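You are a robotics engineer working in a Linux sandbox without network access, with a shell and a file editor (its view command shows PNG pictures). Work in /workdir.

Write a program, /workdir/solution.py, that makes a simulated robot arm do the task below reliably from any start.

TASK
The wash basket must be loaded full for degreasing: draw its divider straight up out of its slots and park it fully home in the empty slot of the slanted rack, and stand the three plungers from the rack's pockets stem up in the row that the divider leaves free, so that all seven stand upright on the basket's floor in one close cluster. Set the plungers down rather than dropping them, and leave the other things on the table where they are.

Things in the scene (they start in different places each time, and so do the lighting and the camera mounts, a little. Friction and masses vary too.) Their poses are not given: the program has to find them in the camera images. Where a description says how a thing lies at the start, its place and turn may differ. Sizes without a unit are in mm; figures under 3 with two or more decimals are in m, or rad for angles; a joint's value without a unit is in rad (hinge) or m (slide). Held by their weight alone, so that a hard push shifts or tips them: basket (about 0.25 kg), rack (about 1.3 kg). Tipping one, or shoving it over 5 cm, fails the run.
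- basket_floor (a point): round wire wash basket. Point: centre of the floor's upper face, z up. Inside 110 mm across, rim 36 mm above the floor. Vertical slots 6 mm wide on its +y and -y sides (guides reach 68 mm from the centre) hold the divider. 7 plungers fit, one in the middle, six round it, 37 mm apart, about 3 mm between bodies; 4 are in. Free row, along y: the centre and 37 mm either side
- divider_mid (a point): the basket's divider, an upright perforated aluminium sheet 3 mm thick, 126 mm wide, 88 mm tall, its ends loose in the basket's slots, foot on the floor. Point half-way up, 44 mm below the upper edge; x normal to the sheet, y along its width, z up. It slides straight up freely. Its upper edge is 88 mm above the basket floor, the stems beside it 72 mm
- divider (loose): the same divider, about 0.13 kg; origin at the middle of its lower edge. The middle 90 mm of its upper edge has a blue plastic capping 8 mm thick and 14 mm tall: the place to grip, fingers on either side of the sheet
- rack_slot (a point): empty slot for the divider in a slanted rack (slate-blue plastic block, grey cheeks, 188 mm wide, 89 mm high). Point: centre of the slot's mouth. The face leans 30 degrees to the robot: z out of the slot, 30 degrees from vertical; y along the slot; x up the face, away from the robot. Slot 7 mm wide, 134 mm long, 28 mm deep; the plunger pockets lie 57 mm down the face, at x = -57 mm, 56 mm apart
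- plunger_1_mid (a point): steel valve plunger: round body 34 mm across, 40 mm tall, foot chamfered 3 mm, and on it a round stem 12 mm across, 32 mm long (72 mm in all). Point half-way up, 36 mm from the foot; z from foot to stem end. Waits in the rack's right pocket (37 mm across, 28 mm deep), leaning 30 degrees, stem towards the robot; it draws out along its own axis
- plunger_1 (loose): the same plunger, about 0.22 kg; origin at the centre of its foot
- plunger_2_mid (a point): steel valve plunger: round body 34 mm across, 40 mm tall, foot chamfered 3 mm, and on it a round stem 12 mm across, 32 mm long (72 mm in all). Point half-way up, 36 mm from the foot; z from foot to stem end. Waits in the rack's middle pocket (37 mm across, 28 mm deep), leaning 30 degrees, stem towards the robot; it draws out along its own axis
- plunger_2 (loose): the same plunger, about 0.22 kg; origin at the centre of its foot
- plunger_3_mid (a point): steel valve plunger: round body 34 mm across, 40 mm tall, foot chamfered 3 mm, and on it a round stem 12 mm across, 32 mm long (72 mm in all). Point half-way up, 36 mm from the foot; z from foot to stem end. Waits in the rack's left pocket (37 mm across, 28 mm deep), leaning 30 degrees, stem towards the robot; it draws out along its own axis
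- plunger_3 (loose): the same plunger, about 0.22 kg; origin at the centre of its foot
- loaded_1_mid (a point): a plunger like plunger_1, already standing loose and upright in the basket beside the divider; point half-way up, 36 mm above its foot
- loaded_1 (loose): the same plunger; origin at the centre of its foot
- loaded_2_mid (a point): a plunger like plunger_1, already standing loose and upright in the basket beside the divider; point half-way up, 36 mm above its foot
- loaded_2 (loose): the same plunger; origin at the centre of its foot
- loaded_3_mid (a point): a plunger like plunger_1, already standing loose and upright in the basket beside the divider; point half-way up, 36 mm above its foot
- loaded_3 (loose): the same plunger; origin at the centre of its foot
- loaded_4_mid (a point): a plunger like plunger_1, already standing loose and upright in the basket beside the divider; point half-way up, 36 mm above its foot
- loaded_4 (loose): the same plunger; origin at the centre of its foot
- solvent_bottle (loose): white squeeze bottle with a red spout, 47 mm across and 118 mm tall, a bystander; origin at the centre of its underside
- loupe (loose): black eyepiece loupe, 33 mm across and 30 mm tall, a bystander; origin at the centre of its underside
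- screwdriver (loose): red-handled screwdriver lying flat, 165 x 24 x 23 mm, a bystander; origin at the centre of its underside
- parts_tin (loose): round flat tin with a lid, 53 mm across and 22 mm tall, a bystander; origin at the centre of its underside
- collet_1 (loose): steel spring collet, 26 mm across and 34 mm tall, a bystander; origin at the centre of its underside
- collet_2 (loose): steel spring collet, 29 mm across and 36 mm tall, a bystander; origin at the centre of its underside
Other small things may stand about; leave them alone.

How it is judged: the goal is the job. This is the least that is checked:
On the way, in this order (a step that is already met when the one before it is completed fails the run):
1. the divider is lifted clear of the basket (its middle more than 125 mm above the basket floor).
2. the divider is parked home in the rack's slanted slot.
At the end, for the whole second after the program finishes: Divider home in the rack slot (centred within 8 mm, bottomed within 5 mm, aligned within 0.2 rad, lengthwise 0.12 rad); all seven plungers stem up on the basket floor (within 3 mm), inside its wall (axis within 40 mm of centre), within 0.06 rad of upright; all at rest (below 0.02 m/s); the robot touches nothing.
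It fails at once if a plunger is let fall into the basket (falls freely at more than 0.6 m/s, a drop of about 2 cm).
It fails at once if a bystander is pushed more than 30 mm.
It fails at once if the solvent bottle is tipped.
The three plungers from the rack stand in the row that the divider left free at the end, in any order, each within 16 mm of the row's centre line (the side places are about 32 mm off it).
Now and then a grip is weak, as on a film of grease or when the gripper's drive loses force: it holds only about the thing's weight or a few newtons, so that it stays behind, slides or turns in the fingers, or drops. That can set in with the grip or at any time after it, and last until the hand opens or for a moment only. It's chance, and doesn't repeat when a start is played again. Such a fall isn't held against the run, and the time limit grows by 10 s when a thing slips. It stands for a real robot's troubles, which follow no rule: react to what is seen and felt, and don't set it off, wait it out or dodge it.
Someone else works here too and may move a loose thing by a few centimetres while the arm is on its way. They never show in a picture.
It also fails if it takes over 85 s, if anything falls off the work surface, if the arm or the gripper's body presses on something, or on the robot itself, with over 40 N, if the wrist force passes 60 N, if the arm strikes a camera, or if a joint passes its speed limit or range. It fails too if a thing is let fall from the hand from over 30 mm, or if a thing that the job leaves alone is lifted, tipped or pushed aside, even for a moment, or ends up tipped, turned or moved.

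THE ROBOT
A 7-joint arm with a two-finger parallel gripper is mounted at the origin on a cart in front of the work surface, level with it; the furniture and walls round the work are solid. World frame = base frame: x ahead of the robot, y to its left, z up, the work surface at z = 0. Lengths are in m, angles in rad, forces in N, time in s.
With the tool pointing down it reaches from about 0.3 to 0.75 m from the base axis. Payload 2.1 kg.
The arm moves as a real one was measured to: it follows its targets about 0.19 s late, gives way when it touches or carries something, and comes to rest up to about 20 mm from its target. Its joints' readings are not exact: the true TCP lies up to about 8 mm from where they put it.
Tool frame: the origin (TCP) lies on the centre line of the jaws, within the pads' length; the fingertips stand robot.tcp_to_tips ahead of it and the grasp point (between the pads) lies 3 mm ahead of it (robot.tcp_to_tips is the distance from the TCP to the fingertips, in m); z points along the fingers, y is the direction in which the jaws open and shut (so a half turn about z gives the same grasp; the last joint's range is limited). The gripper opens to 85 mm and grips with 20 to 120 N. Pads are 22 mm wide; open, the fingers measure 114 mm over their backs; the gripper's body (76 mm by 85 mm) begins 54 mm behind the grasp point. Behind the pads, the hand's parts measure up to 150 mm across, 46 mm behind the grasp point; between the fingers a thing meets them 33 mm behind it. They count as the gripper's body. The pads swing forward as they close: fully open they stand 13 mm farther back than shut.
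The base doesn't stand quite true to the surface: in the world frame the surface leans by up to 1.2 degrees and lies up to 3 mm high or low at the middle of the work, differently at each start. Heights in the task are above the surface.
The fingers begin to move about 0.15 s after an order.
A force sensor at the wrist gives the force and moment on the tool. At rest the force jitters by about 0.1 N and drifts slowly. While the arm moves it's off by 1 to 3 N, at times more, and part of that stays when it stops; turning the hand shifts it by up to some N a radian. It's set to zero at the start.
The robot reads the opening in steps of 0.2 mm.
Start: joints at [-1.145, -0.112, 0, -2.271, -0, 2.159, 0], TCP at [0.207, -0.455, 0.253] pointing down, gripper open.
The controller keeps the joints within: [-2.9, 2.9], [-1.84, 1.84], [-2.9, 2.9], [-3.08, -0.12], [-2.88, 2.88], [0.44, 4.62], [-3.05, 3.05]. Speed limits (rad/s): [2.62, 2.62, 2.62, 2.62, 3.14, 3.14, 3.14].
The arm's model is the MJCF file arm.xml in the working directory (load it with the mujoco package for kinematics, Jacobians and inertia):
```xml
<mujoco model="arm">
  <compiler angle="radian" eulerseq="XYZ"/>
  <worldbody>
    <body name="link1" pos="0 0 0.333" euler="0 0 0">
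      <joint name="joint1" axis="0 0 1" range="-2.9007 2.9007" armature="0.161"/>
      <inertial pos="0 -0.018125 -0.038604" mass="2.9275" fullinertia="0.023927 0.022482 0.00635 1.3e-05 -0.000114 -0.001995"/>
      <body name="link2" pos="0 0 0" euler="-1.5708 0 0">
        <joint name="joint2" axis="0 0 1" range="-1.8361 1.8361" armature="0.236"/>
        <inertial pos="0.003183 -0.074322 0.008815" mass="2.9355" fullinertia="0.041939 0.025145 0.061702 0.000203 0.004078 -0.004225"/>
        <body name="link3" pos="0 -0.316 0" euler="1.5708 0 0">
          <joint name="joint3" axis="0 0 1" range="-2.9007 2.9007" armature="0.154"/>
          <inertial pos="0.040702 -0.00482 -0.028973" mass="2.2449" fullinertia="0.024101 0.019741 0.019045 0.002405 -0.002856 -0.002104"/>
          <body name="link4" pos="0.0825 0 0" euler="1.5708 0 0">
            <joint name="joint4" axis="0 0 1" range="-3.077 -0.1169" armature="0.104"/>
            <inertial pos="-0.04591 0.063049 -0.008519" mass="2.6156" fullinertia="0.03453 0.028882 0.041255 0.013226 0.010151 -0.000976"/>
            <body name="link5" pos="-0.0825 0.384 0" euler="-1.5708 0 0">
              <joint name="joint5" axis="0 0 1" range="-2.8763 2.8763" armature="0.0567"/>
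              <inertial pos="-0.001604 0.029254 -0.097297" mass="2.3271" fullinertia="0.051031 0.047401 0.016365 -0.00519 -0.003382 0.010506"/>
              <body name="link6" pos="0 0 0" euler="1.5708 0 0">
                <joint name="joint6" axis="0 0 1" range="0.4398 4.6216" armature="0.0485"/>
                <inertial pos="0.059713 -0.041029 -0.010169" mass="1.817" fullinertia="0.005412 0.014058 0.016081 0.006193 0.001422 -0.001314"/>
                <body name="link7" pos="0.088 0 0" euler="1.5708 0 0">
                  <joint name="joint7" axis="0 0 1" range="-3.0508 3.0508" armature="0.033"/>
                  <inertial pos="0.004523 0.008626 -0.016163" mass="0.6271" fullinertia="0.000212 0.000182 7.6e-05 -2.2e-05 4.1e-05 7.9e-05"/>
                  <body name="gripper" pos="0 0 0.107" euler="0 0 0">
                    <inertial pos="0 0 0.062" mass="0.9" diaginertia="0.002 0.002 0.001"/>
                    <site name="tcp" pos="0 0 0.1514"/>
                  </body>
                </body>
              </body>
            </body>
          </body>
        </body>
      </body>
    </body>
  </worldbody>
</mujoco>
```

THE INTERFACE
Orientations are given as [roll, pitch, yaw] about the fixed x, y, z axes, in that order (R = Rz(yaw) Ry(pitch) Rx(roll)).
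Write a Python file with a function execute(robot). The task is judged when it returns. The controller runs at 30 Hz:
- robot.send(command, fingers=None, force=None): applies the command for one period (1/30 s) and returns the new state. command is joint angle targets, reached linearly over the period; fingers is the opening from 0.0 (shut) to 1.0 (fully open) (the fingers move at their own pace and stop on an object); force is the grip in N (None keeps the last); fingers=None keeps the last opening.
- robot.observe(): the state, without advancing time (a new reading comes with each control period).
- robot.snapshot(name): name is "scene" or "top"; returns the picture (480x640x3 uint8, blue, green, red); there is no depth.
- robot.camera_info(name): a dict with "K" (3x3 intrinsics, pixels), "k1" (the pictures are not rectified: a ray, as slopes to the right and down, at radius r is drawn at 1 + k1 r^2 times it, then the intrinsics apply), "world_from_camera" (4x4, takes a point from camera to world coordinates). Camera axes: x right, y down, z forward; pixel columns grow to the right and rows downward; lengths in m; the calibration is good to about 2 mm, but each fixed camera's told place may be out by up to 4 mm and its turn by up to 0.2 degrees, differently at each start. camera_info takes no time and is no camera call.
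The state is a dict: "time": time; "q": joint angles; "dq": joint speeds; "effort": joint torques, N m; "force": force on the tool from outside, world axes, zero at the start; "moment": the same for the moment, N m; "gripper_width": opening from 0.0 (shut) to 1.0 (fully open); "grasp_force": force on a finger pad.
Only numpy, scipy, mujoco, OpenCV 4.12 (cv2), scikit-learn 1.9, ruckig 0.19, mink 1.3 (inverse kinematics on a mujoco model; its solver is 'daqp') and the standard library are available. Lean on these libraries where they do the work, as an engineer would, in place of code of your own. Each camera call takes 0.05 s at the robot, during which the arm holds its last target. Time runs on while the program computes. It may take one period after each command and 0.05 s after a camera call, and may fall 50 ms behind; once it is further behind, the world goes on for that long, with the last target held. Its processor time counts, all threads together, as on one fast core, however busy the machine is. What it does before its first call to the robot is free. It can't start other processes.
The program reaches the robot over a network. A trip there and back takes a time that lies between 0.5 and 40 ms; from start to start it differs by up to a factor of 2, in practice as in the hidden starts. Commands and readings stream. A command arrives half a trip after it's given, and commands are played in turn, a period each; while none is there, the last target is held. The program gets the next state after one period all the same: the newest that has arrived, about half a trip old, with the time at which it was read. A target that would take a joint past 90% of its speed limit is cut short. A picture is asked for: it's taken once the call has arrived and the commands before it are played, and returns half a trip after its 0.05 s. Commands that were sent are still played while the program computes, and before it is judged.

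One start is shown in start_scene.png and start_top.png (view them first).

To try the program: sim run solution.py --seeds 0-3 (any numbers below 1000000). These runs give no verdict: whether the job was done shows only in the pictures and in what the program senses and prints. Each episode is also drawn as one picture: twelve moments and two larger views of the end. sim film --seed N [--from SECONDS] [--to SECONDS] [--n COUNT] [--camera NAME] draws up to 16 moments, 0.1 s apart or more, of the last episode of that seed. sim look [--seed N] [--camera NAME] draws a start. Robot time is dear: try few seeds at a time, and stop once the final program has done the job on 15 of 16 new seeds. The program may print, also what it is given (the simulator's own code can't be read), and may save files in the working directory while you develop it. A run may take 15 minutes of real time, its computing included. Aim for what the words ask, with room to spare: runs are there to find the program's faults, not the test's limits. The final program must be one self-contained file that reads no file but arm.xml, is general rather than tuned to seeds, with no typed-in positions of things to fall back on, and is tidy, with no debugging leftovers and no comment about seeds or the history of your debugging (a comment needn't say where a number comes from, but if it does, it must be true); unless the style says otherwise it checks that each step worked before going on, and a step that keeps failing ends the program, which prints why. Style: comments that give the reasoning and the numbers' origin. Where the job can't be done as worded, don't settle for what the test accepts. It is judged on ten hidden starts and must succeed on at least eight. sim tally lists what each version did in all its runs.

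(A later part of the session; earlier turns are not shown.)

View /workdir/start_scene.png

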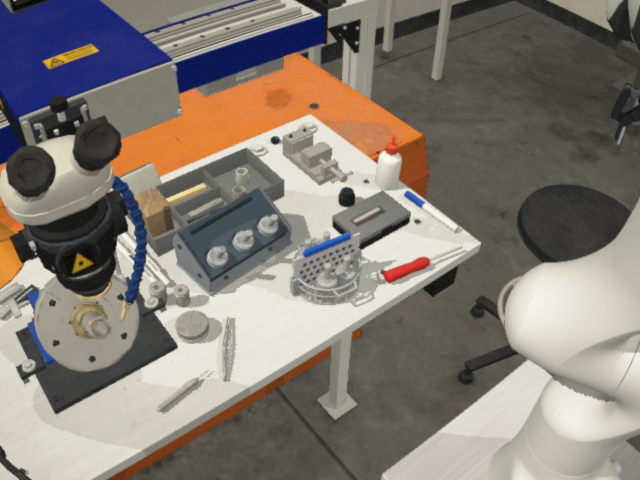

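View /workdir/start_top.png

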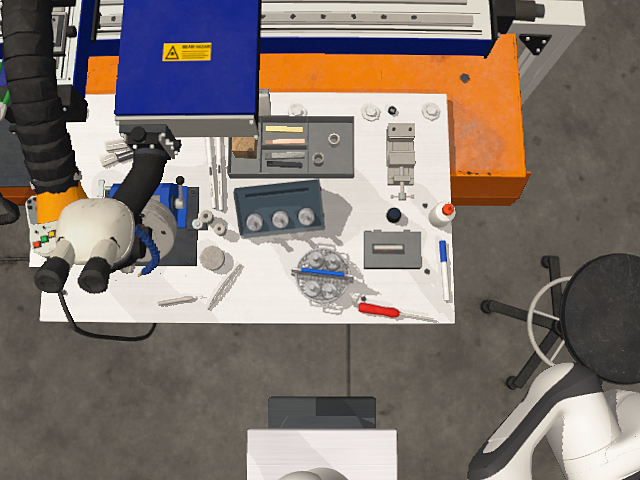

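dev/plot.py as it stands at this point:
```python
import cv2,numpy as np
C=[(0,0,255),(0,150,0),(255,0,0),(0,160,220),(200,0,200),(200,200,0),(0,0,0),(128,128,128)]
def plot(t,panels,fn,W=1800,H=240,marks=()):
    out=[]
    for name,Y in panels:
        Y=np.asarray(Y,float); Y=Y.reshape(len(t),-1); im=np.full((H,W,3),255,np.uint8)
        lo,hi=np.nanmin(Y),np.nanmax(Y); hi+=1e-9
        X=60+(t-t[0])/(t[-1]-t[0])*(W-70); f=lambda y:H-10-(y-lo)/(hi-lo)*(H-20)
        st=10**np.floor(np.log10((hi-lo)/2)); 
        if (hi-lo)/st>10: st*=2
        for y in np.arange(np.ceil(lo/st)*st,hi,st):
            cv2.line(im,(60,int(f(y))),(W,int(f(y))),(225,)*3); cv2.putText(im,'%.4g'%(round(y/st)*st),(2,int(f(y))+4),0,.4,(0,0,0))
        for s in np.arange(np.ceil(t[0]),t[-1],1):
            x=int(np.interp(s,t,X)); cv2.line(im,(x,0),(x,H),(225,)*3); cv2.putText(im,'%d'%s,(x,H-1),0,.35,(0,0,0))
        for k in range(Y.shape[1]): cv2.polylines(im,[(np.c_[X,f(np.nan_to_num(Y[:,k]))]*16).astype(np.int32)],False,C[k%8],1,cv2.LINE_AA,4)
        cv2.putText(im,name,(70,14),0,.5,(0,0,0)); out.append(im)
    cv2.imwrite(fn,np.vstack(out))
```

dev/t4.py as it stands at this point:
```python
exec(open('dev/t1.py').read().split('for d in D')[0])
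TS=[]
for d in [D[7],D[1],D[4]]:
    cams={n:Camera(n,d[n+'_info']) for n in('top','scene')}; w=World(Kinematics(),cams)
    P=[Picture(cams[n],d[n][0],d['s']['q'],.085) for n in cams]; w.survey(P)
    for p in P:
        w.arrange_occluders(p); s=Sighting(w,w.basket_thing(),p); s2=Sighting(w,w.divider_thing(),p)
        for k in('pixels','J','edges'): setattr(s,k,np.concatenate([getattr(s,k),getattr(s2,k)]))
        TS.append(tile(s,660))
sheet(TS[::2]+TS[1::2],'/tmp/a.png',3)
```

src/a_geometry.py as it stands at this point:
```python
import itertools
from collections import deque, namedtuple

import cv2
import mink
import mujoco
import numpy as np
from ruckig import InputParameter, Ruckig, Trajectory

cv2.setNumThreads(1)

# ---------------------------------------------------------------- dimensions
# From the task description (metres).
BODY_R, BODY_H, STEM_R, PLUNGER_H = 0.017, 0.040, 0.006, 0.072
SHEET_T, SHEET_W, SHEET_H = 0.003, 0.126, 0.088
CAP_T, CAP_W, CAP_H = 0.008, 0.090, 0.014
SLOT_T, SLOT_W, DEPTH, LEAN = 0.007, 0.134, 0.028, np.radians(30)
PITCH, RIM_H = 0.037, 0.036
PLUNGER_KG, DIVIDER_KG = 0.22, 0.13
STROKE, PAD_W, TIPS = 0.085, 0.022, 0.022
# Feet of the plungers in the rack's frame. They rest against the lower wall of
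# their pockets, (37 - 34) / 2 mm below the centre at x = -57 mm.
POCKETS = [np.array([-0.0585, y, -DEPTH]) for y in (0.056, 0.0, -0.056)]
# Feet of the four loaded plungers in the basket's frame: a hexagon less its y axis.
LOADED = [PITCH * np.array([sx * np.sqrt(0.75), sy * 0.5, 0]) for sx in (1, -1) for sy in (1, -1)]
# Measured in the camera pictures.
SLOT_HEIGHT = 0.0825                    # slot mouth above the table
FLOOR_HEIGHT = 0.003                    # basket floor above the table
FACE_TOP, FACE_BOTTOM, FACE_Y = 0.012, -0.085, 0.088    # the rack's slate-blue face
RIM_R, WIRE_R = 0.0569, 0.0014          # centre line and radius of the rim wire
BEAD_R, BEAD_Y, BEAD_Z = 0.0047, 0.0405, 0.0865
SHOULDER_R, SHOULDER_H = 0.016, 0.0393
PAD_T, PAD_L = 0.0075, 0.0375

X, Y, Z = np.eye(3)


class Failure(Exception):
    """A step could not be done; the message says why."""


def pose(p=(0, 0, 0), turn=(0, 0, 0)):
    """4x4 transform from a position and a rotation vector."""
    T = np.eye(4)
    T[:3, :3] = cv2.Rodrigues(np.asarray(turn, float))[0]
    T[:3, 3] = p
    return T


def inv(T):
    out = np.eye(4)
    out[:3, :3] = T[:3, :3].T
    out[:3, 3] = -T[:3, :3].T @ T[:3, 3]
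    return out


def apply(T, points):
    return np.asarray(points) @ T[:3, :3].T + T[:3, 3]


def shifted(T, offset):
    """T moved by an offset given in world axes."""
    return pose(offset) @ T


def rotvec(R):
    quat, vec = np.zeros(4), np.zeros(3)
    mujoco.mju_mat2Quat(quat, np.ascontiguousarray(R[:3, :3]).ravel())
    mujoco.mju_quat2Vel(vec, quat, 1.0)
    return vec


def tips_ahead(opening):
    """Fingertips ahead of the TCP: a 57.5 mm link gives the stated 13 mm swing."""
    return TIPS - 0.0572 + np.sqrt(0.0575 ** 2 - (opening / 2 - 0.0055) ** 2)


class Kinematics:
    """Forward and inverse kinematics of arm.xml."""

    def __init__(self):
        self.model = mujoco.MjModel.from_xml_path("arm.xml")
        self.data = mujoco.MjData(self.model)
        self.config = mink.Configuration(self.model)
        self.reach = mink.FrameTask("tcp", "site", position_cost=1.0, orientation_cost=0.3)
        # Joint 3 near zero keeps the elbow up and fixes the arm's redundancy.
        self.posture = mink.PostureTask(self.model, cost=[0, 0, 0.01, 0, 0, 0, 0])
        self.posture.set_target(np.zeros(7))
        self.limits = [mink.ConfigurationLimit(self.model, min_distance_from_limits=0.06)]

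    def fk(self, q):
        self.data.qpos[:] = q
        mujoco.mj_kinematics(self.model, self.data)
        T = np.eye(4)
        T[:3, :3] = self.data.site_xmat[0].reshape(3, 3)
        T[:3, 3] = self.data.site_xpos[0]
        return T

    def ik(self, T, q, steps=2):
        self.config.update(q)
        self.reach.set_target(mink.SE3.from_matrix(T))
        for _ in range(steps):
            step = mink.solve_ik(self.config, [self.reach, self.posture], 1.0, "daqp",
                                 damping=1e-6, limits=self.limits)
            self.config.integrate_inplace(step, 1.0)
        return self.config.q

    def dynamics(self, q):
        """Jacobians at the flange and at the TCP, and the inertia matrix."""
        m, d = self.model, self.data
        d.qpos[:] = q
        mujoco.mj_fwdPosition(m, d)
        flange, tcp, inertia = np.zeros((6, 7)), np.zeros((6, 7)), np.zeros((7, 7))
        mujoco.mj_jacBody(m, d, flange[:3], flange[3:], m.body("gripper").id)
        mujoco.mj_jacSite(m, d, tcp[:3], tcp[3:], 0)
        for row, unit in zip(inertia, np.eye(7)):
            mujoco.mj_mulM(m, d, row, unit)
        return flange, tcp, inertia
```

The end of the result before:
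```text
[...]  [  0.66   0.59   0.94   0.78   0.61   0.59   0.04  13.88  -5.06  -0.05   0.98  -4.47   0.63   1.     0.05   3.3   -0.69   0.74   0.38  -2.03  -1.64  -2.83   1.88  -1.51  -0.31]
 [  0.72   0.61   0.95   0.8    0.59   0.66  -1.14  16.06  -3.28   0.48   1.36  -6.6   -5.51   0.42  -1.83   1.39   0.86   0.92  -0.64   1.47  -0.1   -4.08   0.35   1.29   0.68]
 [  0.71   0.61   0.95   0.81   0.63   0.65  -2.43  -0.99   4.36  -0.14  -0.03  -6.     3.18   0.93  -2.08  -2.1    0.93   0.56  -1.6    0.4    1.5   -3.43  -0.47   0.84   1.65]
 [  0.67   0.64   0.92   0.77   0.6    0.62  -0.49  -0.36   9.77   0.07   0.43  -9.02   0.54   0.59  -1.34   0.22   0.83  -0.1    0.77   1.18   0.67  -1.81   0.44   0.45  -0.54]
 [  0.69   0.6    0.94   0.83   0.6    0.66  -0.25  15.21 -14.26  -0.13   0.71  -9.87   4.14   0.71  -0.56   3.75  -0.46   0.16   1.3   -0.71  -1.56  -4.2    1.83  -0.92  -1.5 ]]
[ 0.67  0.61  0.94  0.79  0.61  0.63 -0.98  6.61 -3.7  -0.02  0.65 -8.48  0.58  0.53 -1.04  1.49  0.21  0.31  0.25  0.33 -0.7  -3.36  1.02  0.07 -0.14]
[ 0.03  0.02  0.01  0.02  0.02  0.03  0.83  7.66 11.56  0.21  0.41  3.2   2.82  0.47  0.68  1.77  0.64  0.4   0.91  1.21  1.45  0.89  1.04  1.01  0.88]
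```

```bash
cd /workdir; sed -i 's/^BEAD_R, BEAD_Y, BEAD_Z = .*/BEAD_R, BEAD_Y, BEAD_Z = 0.0042, 0.0407, 0.0875/' src/a_geometry.py
cat > src/d_arm.py <<'E'
# ---------------------------------------------------------------- motion
DT = 1 / 30


def profile(distance, speed, acceleration):
    """Fractions 0..1 of a jerk-limited move, one for each control period."""
    request, trajectory = InputParameter(1), Trajectory(1)
    request.target_position = [max(distance, 1e-6)]
    request.max_velocity, request.max_acceleration, request.max_jerk = [speed], [acceleration], [8 * acceleration]
    Ruckig(1).calculate(request, trajectory)
    times = np.linspace(0, trajectory.duration, int(trajectory.duration / DT) + 2)[1:]
    return [trajectory.at_time(t)[0][0] / request.target_position[0] for t in times]


class Arm:
    """Makes the soft arm follow a tool path closely.

    Logged torques show a spring and damper on each joint, another pair on the
    flange, and dry friction. A wanted torque is therefore had by moving the joint
    target by torque / stiffness, which lets us cancel drag, friction and load.
    """

    JOINT_K, JOINT_D = np.diag([40., 30, 50, 25, 35, 25, 10]), np.diag([4., 6, 5, 5, 3, 2, 1])
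    FLANGE_K, FLANGE_D = np.diag([400.] * 3 + [15.] * 3), np.diag([37.] * 3 + [2.] * 3)
    FRICTION = np.array([0.77, 1.05, 0.73, 0.95, 0.73, 0.84, 0.45])
    SAG = np.array([0, -1.4, 0, 0.45, 0.2, 0.15, 0])    # weight that the arm itself doesn't carry
    SHARE, BAND, KP, KI = 0.8, 0.0012, 0.4, 2.0

    def __init__(self, robot, world):
        self.robot, self.world, self.kin = robot, world, world.kin
        self.state = robot.observe()
        self.past = deque([np.array(self.state["q"])] * 5, maxlen=5)    # references, newest last
        self.forces = deque([self.wrench()] * 30, maxlen=30)
        self.integral, self.payload = self.SAG.copy(), 0.0
        self.fingers, self.squeeze = None, None

    def wrench(self):
        return np.r_[self.state["force"], self.state["moment"]]

    def mean_wrench(self, periods):
        return np.mean(list(self.forces)[-periods:], axis=0)

    @property
    def time(self):
        return self.state["time"]

    @property
    def opening(self):
        return self.state["gripper_width"] * STROKE

    @property
    def tool(self):
        """Where the tool is."""
        return self.world.tool(self.state["q"])

    @property
    def aim(self):
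        """Where the tool was last told to be."""
        return self.world.tool(self.past[-1])

    def order_fingers(self, opening, squeeze=None):
        self.fingers, self.squeeze = opening / STROKE, squeeze

    def step(self, T=None, learn=True):
        """One control period towards tool pose T (None: stay). In contact, set learn=False."""
        past, offsets = self.past, self.world.belief["joints"]
        past.append(past[-1] if T is None else self.kin.ik(T, past[-1] + offsets) - offsets)
        speed, acceleration = (past[-1] - past[-2]) / DT, (past[-1] - 2 * past[-2] + past[-3]) / DT ** 2
        # A reading trails its command by about two and a half periods.
        error = (past[-4] + past[-5]) / 2 - self.state["q"]
        flange, tcp, inertia = self.kin.dynamics(past[-1])
        K = self.JOINT_K + flange.T @ self.FLANGE_K @ flange
        D = self.JOINT_D + flange.T @ self.FLANGE_D @ flange
        # At speed the error is mostly timing jitter, and should not be acted on.
        error = error / (1 + (np.abs(speed).max() / 0.4) ** 2)
        if learn:
            beyond_noise = error - np.clip(error, -2e-4, 2e-4)
            self.integral += self.KI * DT * K @ np.clip(beyond_noise, -0.004, 0.004)
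            self.integral = np.clip(self.integral, self.SAG - 1.5, self.SAG + 1.5)
        sliding = np.clip(speed / 0.01 + error / self.BAND, -1, 1)
        torque = (D @ speed + inertia @ np.clip(acceleration, -6, 6) + self.SHARE * self.FRICTION * sliding
                  + self.integral + tcp[2] * 9.81 * self.payload)
        command = past[-1] + self.KP * error + np.linalg.solve(K, torque)
        self.state = self.robot.send(command, fingers=self.fingers, force=self.squeeze)
        self.forces.append(self.wrench())

    def wait(self, seconds, learn=True):
        for _ in range(round(seconds / DT)):
            self.step(learn=learn)

    def path(self, waypoints, speed=0.35, acceleration=1.2, blend=0.02):
        """Tool poses along straight legs through the waypoints, corners rounded by `blend`."""
        start = self.aim
        poses = [start, *waypoints]
        nodes = np.array([np.r_[T[:3, 3], rotvec(T[:3, :3] @ start[:3, :3].T)] for T in poses])
        legs = np.diff(nodes, axis=0)
        # A radian of turn counts as 0.2 m of travel, which keeps the wrist within its speed.
        ends = np.r_[0, np.cumsum(np.hypot(np.linalg.norm(legs[:, :3], axis=1),
                                           0.2 * np.linalg.norm(legs[:, 3:], axis=1)) + 1e-9)]
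        for fraction in profile(ends[-1], speed, acceleration):
            s = fraction * ends[-1]
            window = s + min(blend, s, ends[-1] - s) * np.linspace(-1, 1, 9)
            node = np.array([np.interp(window, ends, column).mean() for column in nodes.T])
            yield pose(node[:3], node[3:]) @ pose(turn=rotvec(start))

    def move(self, *waypoints, **limits):
        for T in self.path(waypoints, **limits):
            self.step(T)

    def settle(self, tolerance=0.0008, patience=0.8):
        """Wait until the tool is at rest on its aim."""
        for i in range(round(patience / DT)):
            self.step()
            near = np.linalg.norm(self.tool[:3, 3] - self.aim[:3, 3]) < tolerance
            if i >= 3 and near and np.abs(self.state["dq"]).max() < 0.012:
                return


E
cat > dev/fake.py <<'E'
import mujoco,numpy as np
from collections import deque
class Fake:
    def __init__(s,lat=.02,fs=1.,seed=0):
        r=np.random.default_rng(seed)
        s.m=m=mujoco.MjModel.from_xml_path('arm.xml'); m.opt.timestep=1/600; m.opt.gravity[:]=0; s.d=mujoco.MjData(m)
        m.dof_frictionloss[:]=np.array([0.77,1.05,0.73,0.95,0.73,0.84,0.45])*fs*r.uniform(.9,1.1,7); m.dof_solimp[:,:2]=.9999; m.dof_solref[:,0]=.004; m.dof_damping[:]=.1
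        s.c=np.array([-1.145,-0.112,0,-2.271,0,2.159,0]); s.d.qpos[:]=s.c; n=int((.062+lat)*600)-20; s.buf=deque([s.c]*n); s.bias=np.array([0,-1.4,0,.45,.2,.15,0])+r.normal(0,.15,7); s.r=r
    def observe(s): return dict(time=s.d.time,q=s.d.qpos+s.r.normal(0,2e-5,7),dq=s.d.qvel+s.r.normal(0,8e-4,7),force=np.zeros(3),moment=np.zeros(3),gripper_width=1)
    def send(s,c,fingers=None,force=None):
        m,d=s.m,s.d; J=np.zeros((6,7))
        for i in range(20):
            s.buf.append(s.c+(c-s.c)*(i+1)/20); t=s.buf.popleft(); mujoco.mj_step1(m,d); mujoco.mj_jacBody(m,d,J[:3],J[3:],8)
            K=np.diag([40.,30,50,25,35,25,10])+J.T@np.diag([400.]*3+[15]*3)@J; D=np.diag([4.,6,5,5,3,2,1])+J.T@np.diag([37.]*3+[2]*3)@J
            d.qfrc_applied[:]=K@(t-d.qpos)-D@d.qvel-s.bias; mujoco.mj_step2(m,d)
        s.c=c; return s.observe()
E
cat > dev/t5.py <<'E'
import sys,glob,time; sys.path.insert(0,'dev'); from fake import *; from plot import *
exec(''.join(open(f).read() for f in sorted(glob.glob('src/[abcd]_*'))))
np.set_printoptions(suppress=True,linewidth=200,precision=2)
def run(lat,fs,seed,pl=False):
    w=World(Kinematics(),{}); r=Fake(lat,fs,seed); a=Arm(r,w); L=[]; st=a.step
    def step(*x,**k):
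        st(*x,**k); T=w.tool((a.past[-3]+a.past[-4])/2); L.append(np.r_[a.time,(a.tool-T)[:3,3]*1e3,rotvec(a.tool@inv(T))*1e3,a.state['dq']])
    a.step=step; down=lambda p,y=0,t=0:pose(p,-t*Y)@pose(turn=y*Z)@pose(turn=np.pi*X); S=[];E=[]
    for T in (down([.46,.05,.14],-1.4),down([.58,.05,.17],-1.5,.52),down([.55,.1,.11],0,.52),down([.46,.05,.15],.2),down([.55,.0,.11],0,.52),down([.46,.08,.15],.2)):
        a.move(T); t=a.time; a.settle(); S.append(a.time-t); n=len(L); a.move(T@pose(.04*Z),speed=.04,acceleration=.4); a.wait(.5); E.append(np.abs(np.array(L)[n:,1:4]).max(0)); a.move(T)
    L=np.array(L)
    if pl: plot(L[:,0],[('e',np.clip(L[:,1:4],-6,6)),('r',np.clip(L[:,4:7],-30,30)),('dq',L[:,7:]),('dq',np.clip(L[:,7:],-.05,.05))],'/tmp/a.png')
    return np.r_[np.mean(S),np.mean(E,0),np.max(E)]
for par in [(.8,.0012,.4,2),(.8,.002,.4,2),(.9,.002,.4,2),(.7,.001,.4,2),(.8,.002,.8,2),(.8,.002,.4,4),(.8,.003,.8,4),(.9,.003,.4,1),(.9,.002,0,1)]:
    Arm.SHARE,Arm.BAND,Arm.KP,Arm.KI=par
    print(par,*[run(l,f,i) for i,(l,f) in enumerate(((.02,1),(.005,.8),(.04,1.2),(.04,.8)))])
Arm.SHARE,Arm.BAND,Arm.KP,Arm.KI=.8,.002,.4,2
run(.02,1,0,True)
E
time python dev/t5.py
```

View /tmp/a.png

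```text
(0.8, 0.0012, 0.4, 2) [0.65 0.78 0.7  0.85 1.71] [0.59 0.66 0.68 1.47 2.13] [0.73 1.55 0.72 1.16 2.66] [0.61 0.34 0.46 1.01 1.27]
(0.8, 0.002, 0.4, 2) [0.65 0.87 0.87 0.85 1.78] [0.57 0.76 0.72 1.36 2.18] [0.73 1.71 0.7  1.29 3.15] [0.57 0.46 0.43 0.9  1.31]
(0.9, 0.002, 0.4, 2) [0.64 0.7  0.76 0.95 1.52] [0.58 0.66 0.7  1.83 2.27] [0.58 1.37 0.62 0.89 2.5 ] [0.73 0.58 0.65 1.38 1.7 ]
(0.7, 0.001, 0.4, 2) [0.64 1.   0.79 0.8  1.94] [0.51 0.74 0.68 1.26 2.35] [0.66 2.09 0.9  1.61 4.1 ] [0.52 0.48 0.51 0.66 0.91]
(0.8, 0.002, 0.8, 2) [0.53 0.73 0.7  0.83 1.17] [0.57 0.71 0.48 1.51 2.  ] [0.69 1.38 0.69 0.77 2.34] [0.65 0.45 0.73 0.94 1.61]
(0.8, 0.002, 0.4, 4) [0.66 1.05 0.62 0.91 1.57] [0.68 0.7  0.69 1.4  1.65] [0.63 2.05 0.84 1.34 3.05] [0.73 0.52 0.6  1.04 1.72]
(0.8, 0.003, 0.8, 4) [0.59 1.34 0.72 1.18 2.83] [0.61 0.8  0.57 1.7  2.23] [0.64 1.87 0.74 0.88 4.04] [0.67 0.74 0.82 0.94 1.91]
(0.9, 0.003, 0.4, 1) [0.65 0.57 0.86 1.08 1.72] [0.57 0.65 0.57 1.69 2.1 ] [0.8  1.44 0.95 0.97 2.71] [0.73 0.62 0.69 1.17 1.68]
(0.9, 0.002, 0, 1) [0.56 0.62 0.83 1.27 1.97] [0.67 0.65 0.72 1.93 2.22] [0.8  1.61 1.06 1.02 2.86] [0.66 0.58 0.6  1.43 1.83]

real	0m44.360s
user	0m44.773s
sys	0m0.137s
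```

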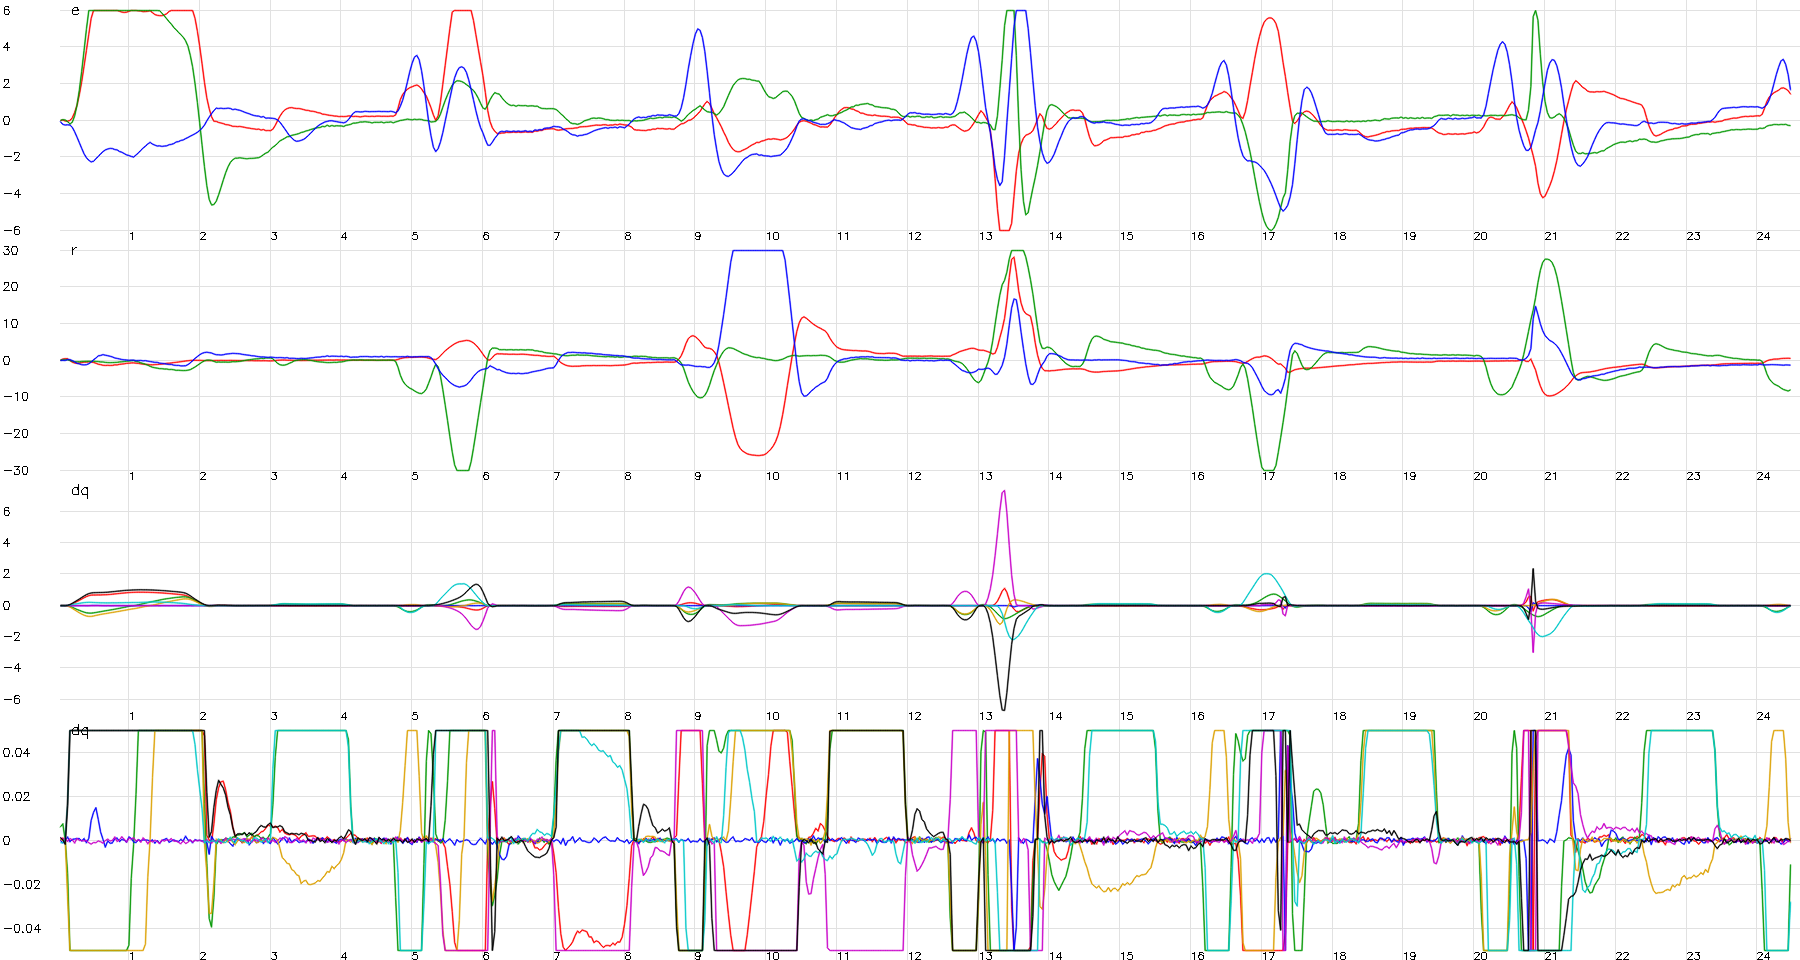

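```bash
cd /workdir; sed -i 's/\*600)-20/*600)/' dev/fake.py
python - <<'E'
s=open('src/a_geometry.py').read()
s=s.replace('''        # Joint 3 near zero keeps the elbow up and fixes the arm's redundancy.
        self.posture = mink.PostureTask(self.model, cost=[0, 0, 0.01, 0, 0, 0, 0])''','''        # At the rack's lean the wrist is nearly straight, so joint 5 alone would have to
        # spin to steer the tool. Holding joints 3 and 5 both near zero shares that out.
        self.posture = mink.PostureTask(self.model, cost=[0, 0, 0.002, 0, 0.002, 0, 0])''')
s=s.replace('damping=1e-6','damping=1e-7')
open('src/a_geometry.py','w').write(s)
E
cat > dev/t6.py <<'E'
import glob
exec(''.join(open(f).read() for f in sorted(glob.glob('src/[abcd]_*'))))
np.set_printoptions(suppress=True,linewidth=200,precision=2)
k=Kinematics()
for ry in (-.25,0,.25):
  for y in (-.04,.05,.15):
    for x,z in ((.57,.08),(.57,.2)):
      T=pose([x,y,z],ry*Z)@pose(turn=-LEAN*Y)@pose(turn=np.pi*X); q=k.ik(T,np.array([0,.2,0,-2.3,0,2.6,0]),30); print(ry,y,z,q,(k.fk(q)-T)[:3,3]*1e3,rotvec(k.fk(q)@inv(T))*1e3)
E
python dev/t6.py; sed -i 's/^for par in .*/for par in [(.8,.002,.4,2),(.8,.002,.8,2),(.85,.0015,.6,1.5),(.8,.002,1.2,2),(.9,.003,.8,1)]:/; s/=.8,.002,.4,2$/=.8,.002,.8,2/' dev/t5.py; python dev/t5.py
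```

View /tmp/a.png

```text
-0.25 -0.04 0.08 [ 0.34  0.35 -0.34 -2.52  0.15  3.36  0.15] [ 0.   -0.01 -0.  ] [ 0.05 -0.01  0.03]
-0.25 -0.04 0.2 [-0.12 -0.    0.01 -2.51 -0.53  3.01  0.64] [ 0.   -0.01  0.01] [0.1  0.07 0.05]
-0.25 0.05 0.08 [ 0.81  0.41 -0.62 -2.51  0.16  3.31  0.37] [ 0.01 -0.01 -0.01] [ 0.07 -0.    0.04]
-0.25 0.05 0.2 [ 0.06  0.   -0.   -2.47 -0.74  2.92  0.99] [ 0.   -0.    0.02] [0.07 0.11 0.03]
-0.25 0.15 0.08 [ 1.14  0.5  -0.78 -2.42  0.04  3.19  0.7 ] [ 0.01 -0.   -0.01] [0.05 0.02 0.03]
-0.25 0.15 0.2 [ 0.34  0.05 -0.07 -2.37 -0.79  2.79  1.22] [ 0.01 -0.    0.01] [0.04 0.1  0.01]
0 -0.04 0.08 [-0.23  0.33  0.13 -2.53 -0.07  3.38 -0.05] [ 0.  0. -0.] [-0.02 -0.   -0.01]
0 -0.04 0.2 [-0.04 -0.01 -0.01 -2.54  0.24  3.05 -0.28] [0.   0.01 0.  ] [-0.06  0.03 -0.04]
0 0.05 0.08 [ 0.29  0.33 -0.16 -2.53  0.08  3.38  0.06] [ 0. -0. -0.] [ 0.03 -0.    0.02]
0 0.05 0.2 [ 0.05 -0.    0.   -2.53 -0.3   3.05  0.34] [ 0.   -0.01  0.  ] [0.07 0.04 0.04]
0 0.15 0.08 [ 0.8   0.4  -0.47 -2.46  0.12  3.31  0.28] [ 0.   -0.   -0.01] [0.06 0.01 0.03]
0 0.15 0.2 [ 0.3   0.04 -0.08 -2.44 -0.62  2.96  0.8 ] [ 0.01 -0.    0.01] [0.06 0.1  0.04]
0.25 -0.04 0.08 [-0.76  0.4   0.59 -2.51 -0.17  3.31 -0.34] [ 0.    0.01 -0.01] [-0.07 -0.01 -0.04]
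0.25 -0.04 0.2 [-0.03 -0.   -0.   -2.47  0.72  2.93 -0.96] [0.   0.   0.02] [-0.08  0.11 -0.03]
0.25 0.05 0.08 [-0.28  0.35  0.31 -2.52 -0.14  3.36 -0.13] [ 0.  0. -0.] [-0.05 -0.01 -0.03]
0.25 0.05 0.2 [ 0.14 -0.   -0.   -2.51  0.49  3.02 -0.59] [0.   0.01 0.01] [-0.1   0.06 -0.05]
0.25 0.15 0.08 [ 0.27  0.36 -0.01 -2.47  0.01  3.35  0.01] [ 0. -0. -0.] [0. 0. 0.]
0.25 0.15 0.2 [ 0.26  0.04 -0.   -2.49 -0.02  3.05  0.03] [ 0. -0.  0.] [0.01 0.   0.  ]
(0.8, 0.002, 0.4, 2) [0.55 1.41 0.66 0.94 1.89] [0.58 0.56 0.68 0.86 1.67] [0.71 2.29 0.97 2.43 3.58] [0.75 0.71 0.62 1.47 1.72]
(0.8, 0.002, 0.8, 2) [0.57 1.16 0.77 0.91 1.96] [0.53 0.56 0.59 0.7  1.45] [0.62 2.03 0.95 2.   3.09] [0.8  0.74 1.57 2.01 3.11]
(0.85, 0.0015, 0.6, 1.5) [0.57 0.92 0.62 0.81 1.4 ] [0.65 0.43 0.53 0.86 1.3 ] [0.74 1.91 0.67 1.99 2.98] [0.8  0.66 1.16 1.98 2.86]
(0.8, 0.002, 1.2, 2) [0.64 1.22 1.63 1.03 4.45] [0.72 0.82 1.43 1.09 5.31] [0.71 1.98 1.61 1.76 4.76] [ 0.8   1.94  5.89  3.42 13.08]
(0.9, 0.003, 0.8, 1) [0.53 0.73 0.65 0.99 1.32] [0.64 0.5  0.67 0.8  1.71] [0.62 1.67 1.02 1.69 2.83] [0.8  1.01 1.68 2.47 4.17]
```

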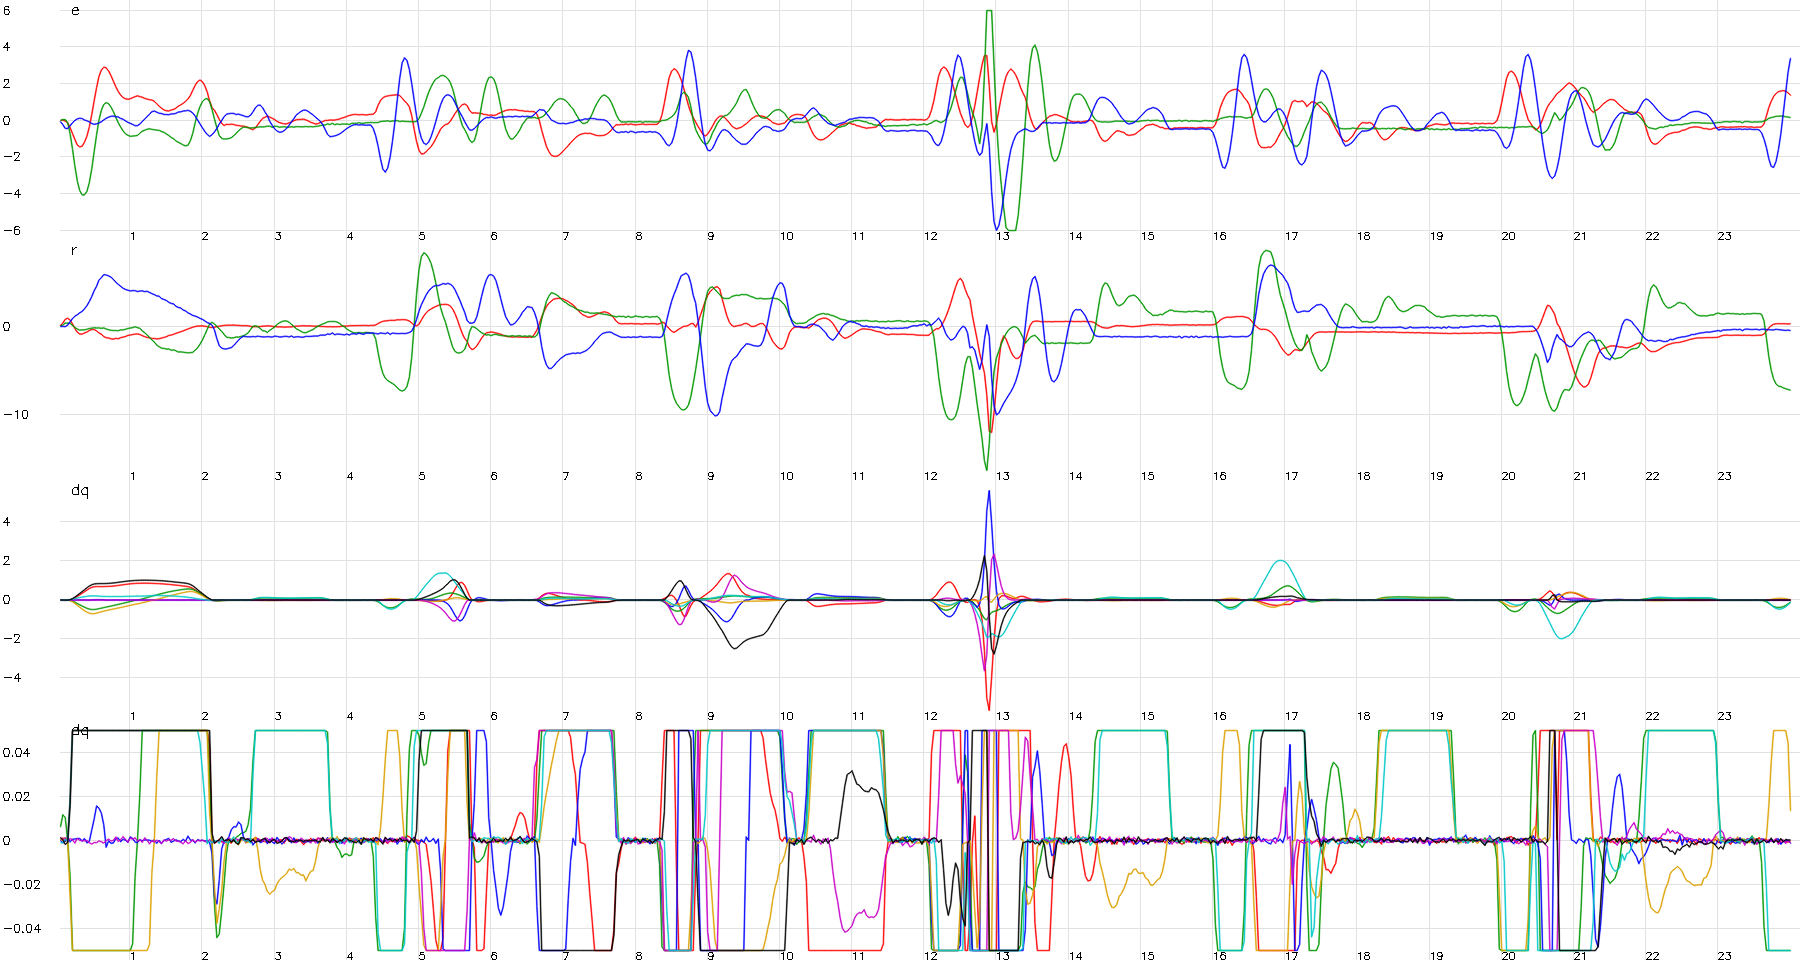

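```bash
cd /workdir; python - <<'E'
s=open('src/a_geometry.py').read()
a=s.index("        # At the rack's lean"); b=s.index("        self.limits")
s=s[:a]+"        self.posture = mink.PostureTask(self.model, cost=0.002 * np.array([1.5, 1, 1.5, 1, 1, 1, 0.7]))\n"+s[b:]
a=s.index("    def ik("); b=s.index("    def dynamics")
s=s[:a]+'''    def ik(self, T, q):
        """Joint angles near q that put the tool at T.

        At the rack's lean, joints 1 and 3 and joints 5 and 7 are nearly parallel, and
        a fixed elbow would make them race. So take the least joint motion, and ease
        joints 3 and 5 back to zero only in proportion to the distance travelled.
        """
        travel = np.linalg.norm(T[:3, 3] - self.fk(q)[:3, 3])
        self.posture.set_target(q * (1 - min(10 * travel, 0.1) * np.array([0, 0, 1, 0, 1, 0, 0])))
        self.reach.set_target(mink.SE3.from_matrix(T))
        self.config.update(q)
        for _ in range(2):
            step = mink.solve_ik(self.config, [self.reach, self.posture], 1.0, "daqp", limits=self.limits)
            self.config.integrate_inplace(step, 1.0)
        return self.config.q

'''+s[b:]
open('src/a_geometry.py','w').write(s)
s=open('src/d_arm.py').read()
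s=s.replace('0.8, 0.0012, 0.4, 2.0','0.85, 0.0015, 0.5, 1.5').replace('counts as 0.2 m','counts as 0.25 m').replace('0.2 * np.linalg','0.25 * np.linalg')
open('src/d_arm.py','w').write(s)
E
cat > dev/t6.py <<'E'
import glob,sys,time; sys.path.insert(0,'dev'); from fake import *
exec(''.join(open(f).read() for f in sorted(glob.glob('src/[abcd]_*'))))
np.set_printoptions(suppress=True,linewidth=200,precision=2)
down=lambda p,y=0,t=0,j=0:pose(p,y*Z)@pose(turn=-t*Y)@pose(turn=j*Z)@pose(turn=np.pi*X)
for ry,y in ((-.22,.03),(-.22,.09),(.22,.02),(.22,.09),(0,.05)):
 for jaw in (1,-1):
    w=World(Kinematics(),{}); a=Arm(Fake(),w); Q=[]; h=jaw*np.pi/2
    def mv(*W,**k):
        for T in a.path(W,**k): a.past.append(a.kin.ik(T,a.past[-1])); Q.append(a.past[-1])
    t=time.time()
    mv(down([.46,.06,.12],0,0,h)); mv(down([.46,.06,.22],0,0,h)); S=down([.64,y,.083],ry,LEAN,h); mv(S@pose(-.11*Z),speed=.25); mv(S@pose(-.05*Z),speed=.1); mv(S@pose(-.09*Z),speed=.2)
    for p in POCKETS:
        G=down([.64,y,.083],ry,LEAN)@pose((p[0],p[1],-.04)); mv(G@pose(-.04*Z)); mv(G,speed=.1); mv(G@pose(-.06*Z),down([.46,.06,.16],.3),speed=.25); mv(down([.46,.06,.07],.3),speed=.1); mv(down([.46,.06,.13],.3))
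    Q=np.array(Q); print(ry,y,jaw,np.abs(np.diff(Q,axis=0)).max(0)*30,Q.min(0),Q.max(0),len(Q)/30,(time.time()-t)/len(Q))
E
python dev/t6.py
```

```text
-0.22 0.03 1 [0.52 0.92 0.73 0.87 4.22 1.22 4.26] [-1.14 -0.36 -0.25 -2.72 -1.68  2.16 -1.46] [ 0.28  0.33  0.19 -2.27  0.08  3.17  1.77] 21.233333333333334 0.0006482631108450179
-0.22 0.03 -1 [0.75 0.91 0.74 0.86 4.27 1.22 4.26] [-1.14 -0.36 -0.19 -2.72 -1.68  2.16 -0.18] [ 0.27  0.33  0.24 -2.27  0.1   3.15  2.75] 20.366666666666667 0.000639767966762112
-0.22 0.09 1 [0.52 0.89 0.5  0.72 3.66 1.15 4.11] [-1.14 -0.36 -0.18 -2.72 -1.55  2.16 -1.46] [ 0.38  0.35  0.19 -2.25  0.08  3.09  1.75] 21.366666666666667 0.0005198469771981797
-0.22 0.09 -1 [0.75 0.88 0.51 0.72 3.68 1.15 4.11] [-1.14 -0.36 -0.15 -2.72 -1.56  2.16 -0.18] [ 0.38  0.35  0.24 -2.25  0.1   3.07  2.87] 20.5 0.000530109948259059
0.22 0.02 1 [0.76 0.98 1.54 1.24 5.86 1.76 5.12] [-1.14 -0.36  0.   -2.72 -0.02  2.16 -2.54] [ 0.11  0.33  0.32 -2.27  1.8   3.24 -0.  ] 20.6 0.0004481937507209654
0.22 0.02 -1 [0.76 0.98 1.54 1.23 5.86 1.76 5.12] [-1.14 -0.36  0.   -2.72 -0.03  2.16 -1.81] [ 0.11  0.33  0.32 -2.27  1.81  3.24  1.71] 19.733333333333334 0.0004614309684650318
0.22 0.09 1 [1.37 0.93 1.88 0.86 4.01 1.68 3.58] [-1.14 -0.36 -0.06 -2.72 -0.1   2.16 -1.98] [ 0.27  0.36  0.51 -2.27  1.43  3.36  0.07] 20.433333333333334 0.0003997875076717109
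0.22 0.09 -1 [1.55 0.89 1.78 0.68 2.44 1.68 2.07] [-1.14 -0.36 -0.07 -2.72 -0.14  2.16 -0.93] [ 0.28  0.37  0.76 -2.27  0.78  3.36  1.71] 19.566666666666666 0.0006117788246583695
0 0.05 1 [1.69 0.96 2.36 0.87 4.47 1.57 4.44] [-1.14 -0.36 -0.55 -2.72 -1.47  2.16 -1.46] [ 0.54  0.35  0.19 -2.27  0.08  3.37  1.58] 20.666666666666668 0.0008150292981055475
0 0.05 -1 [2.05 0.98 2.77 0.88 4.49 1.57 4.45] [-1.14 -0.36 -0.56 -2.72 -1.48  2.16 -0.2 ] [ 0.52  0.35  0.24 -2.27  0.1   3.37  2.1 ] 19.8 0.0008067173588556874
```

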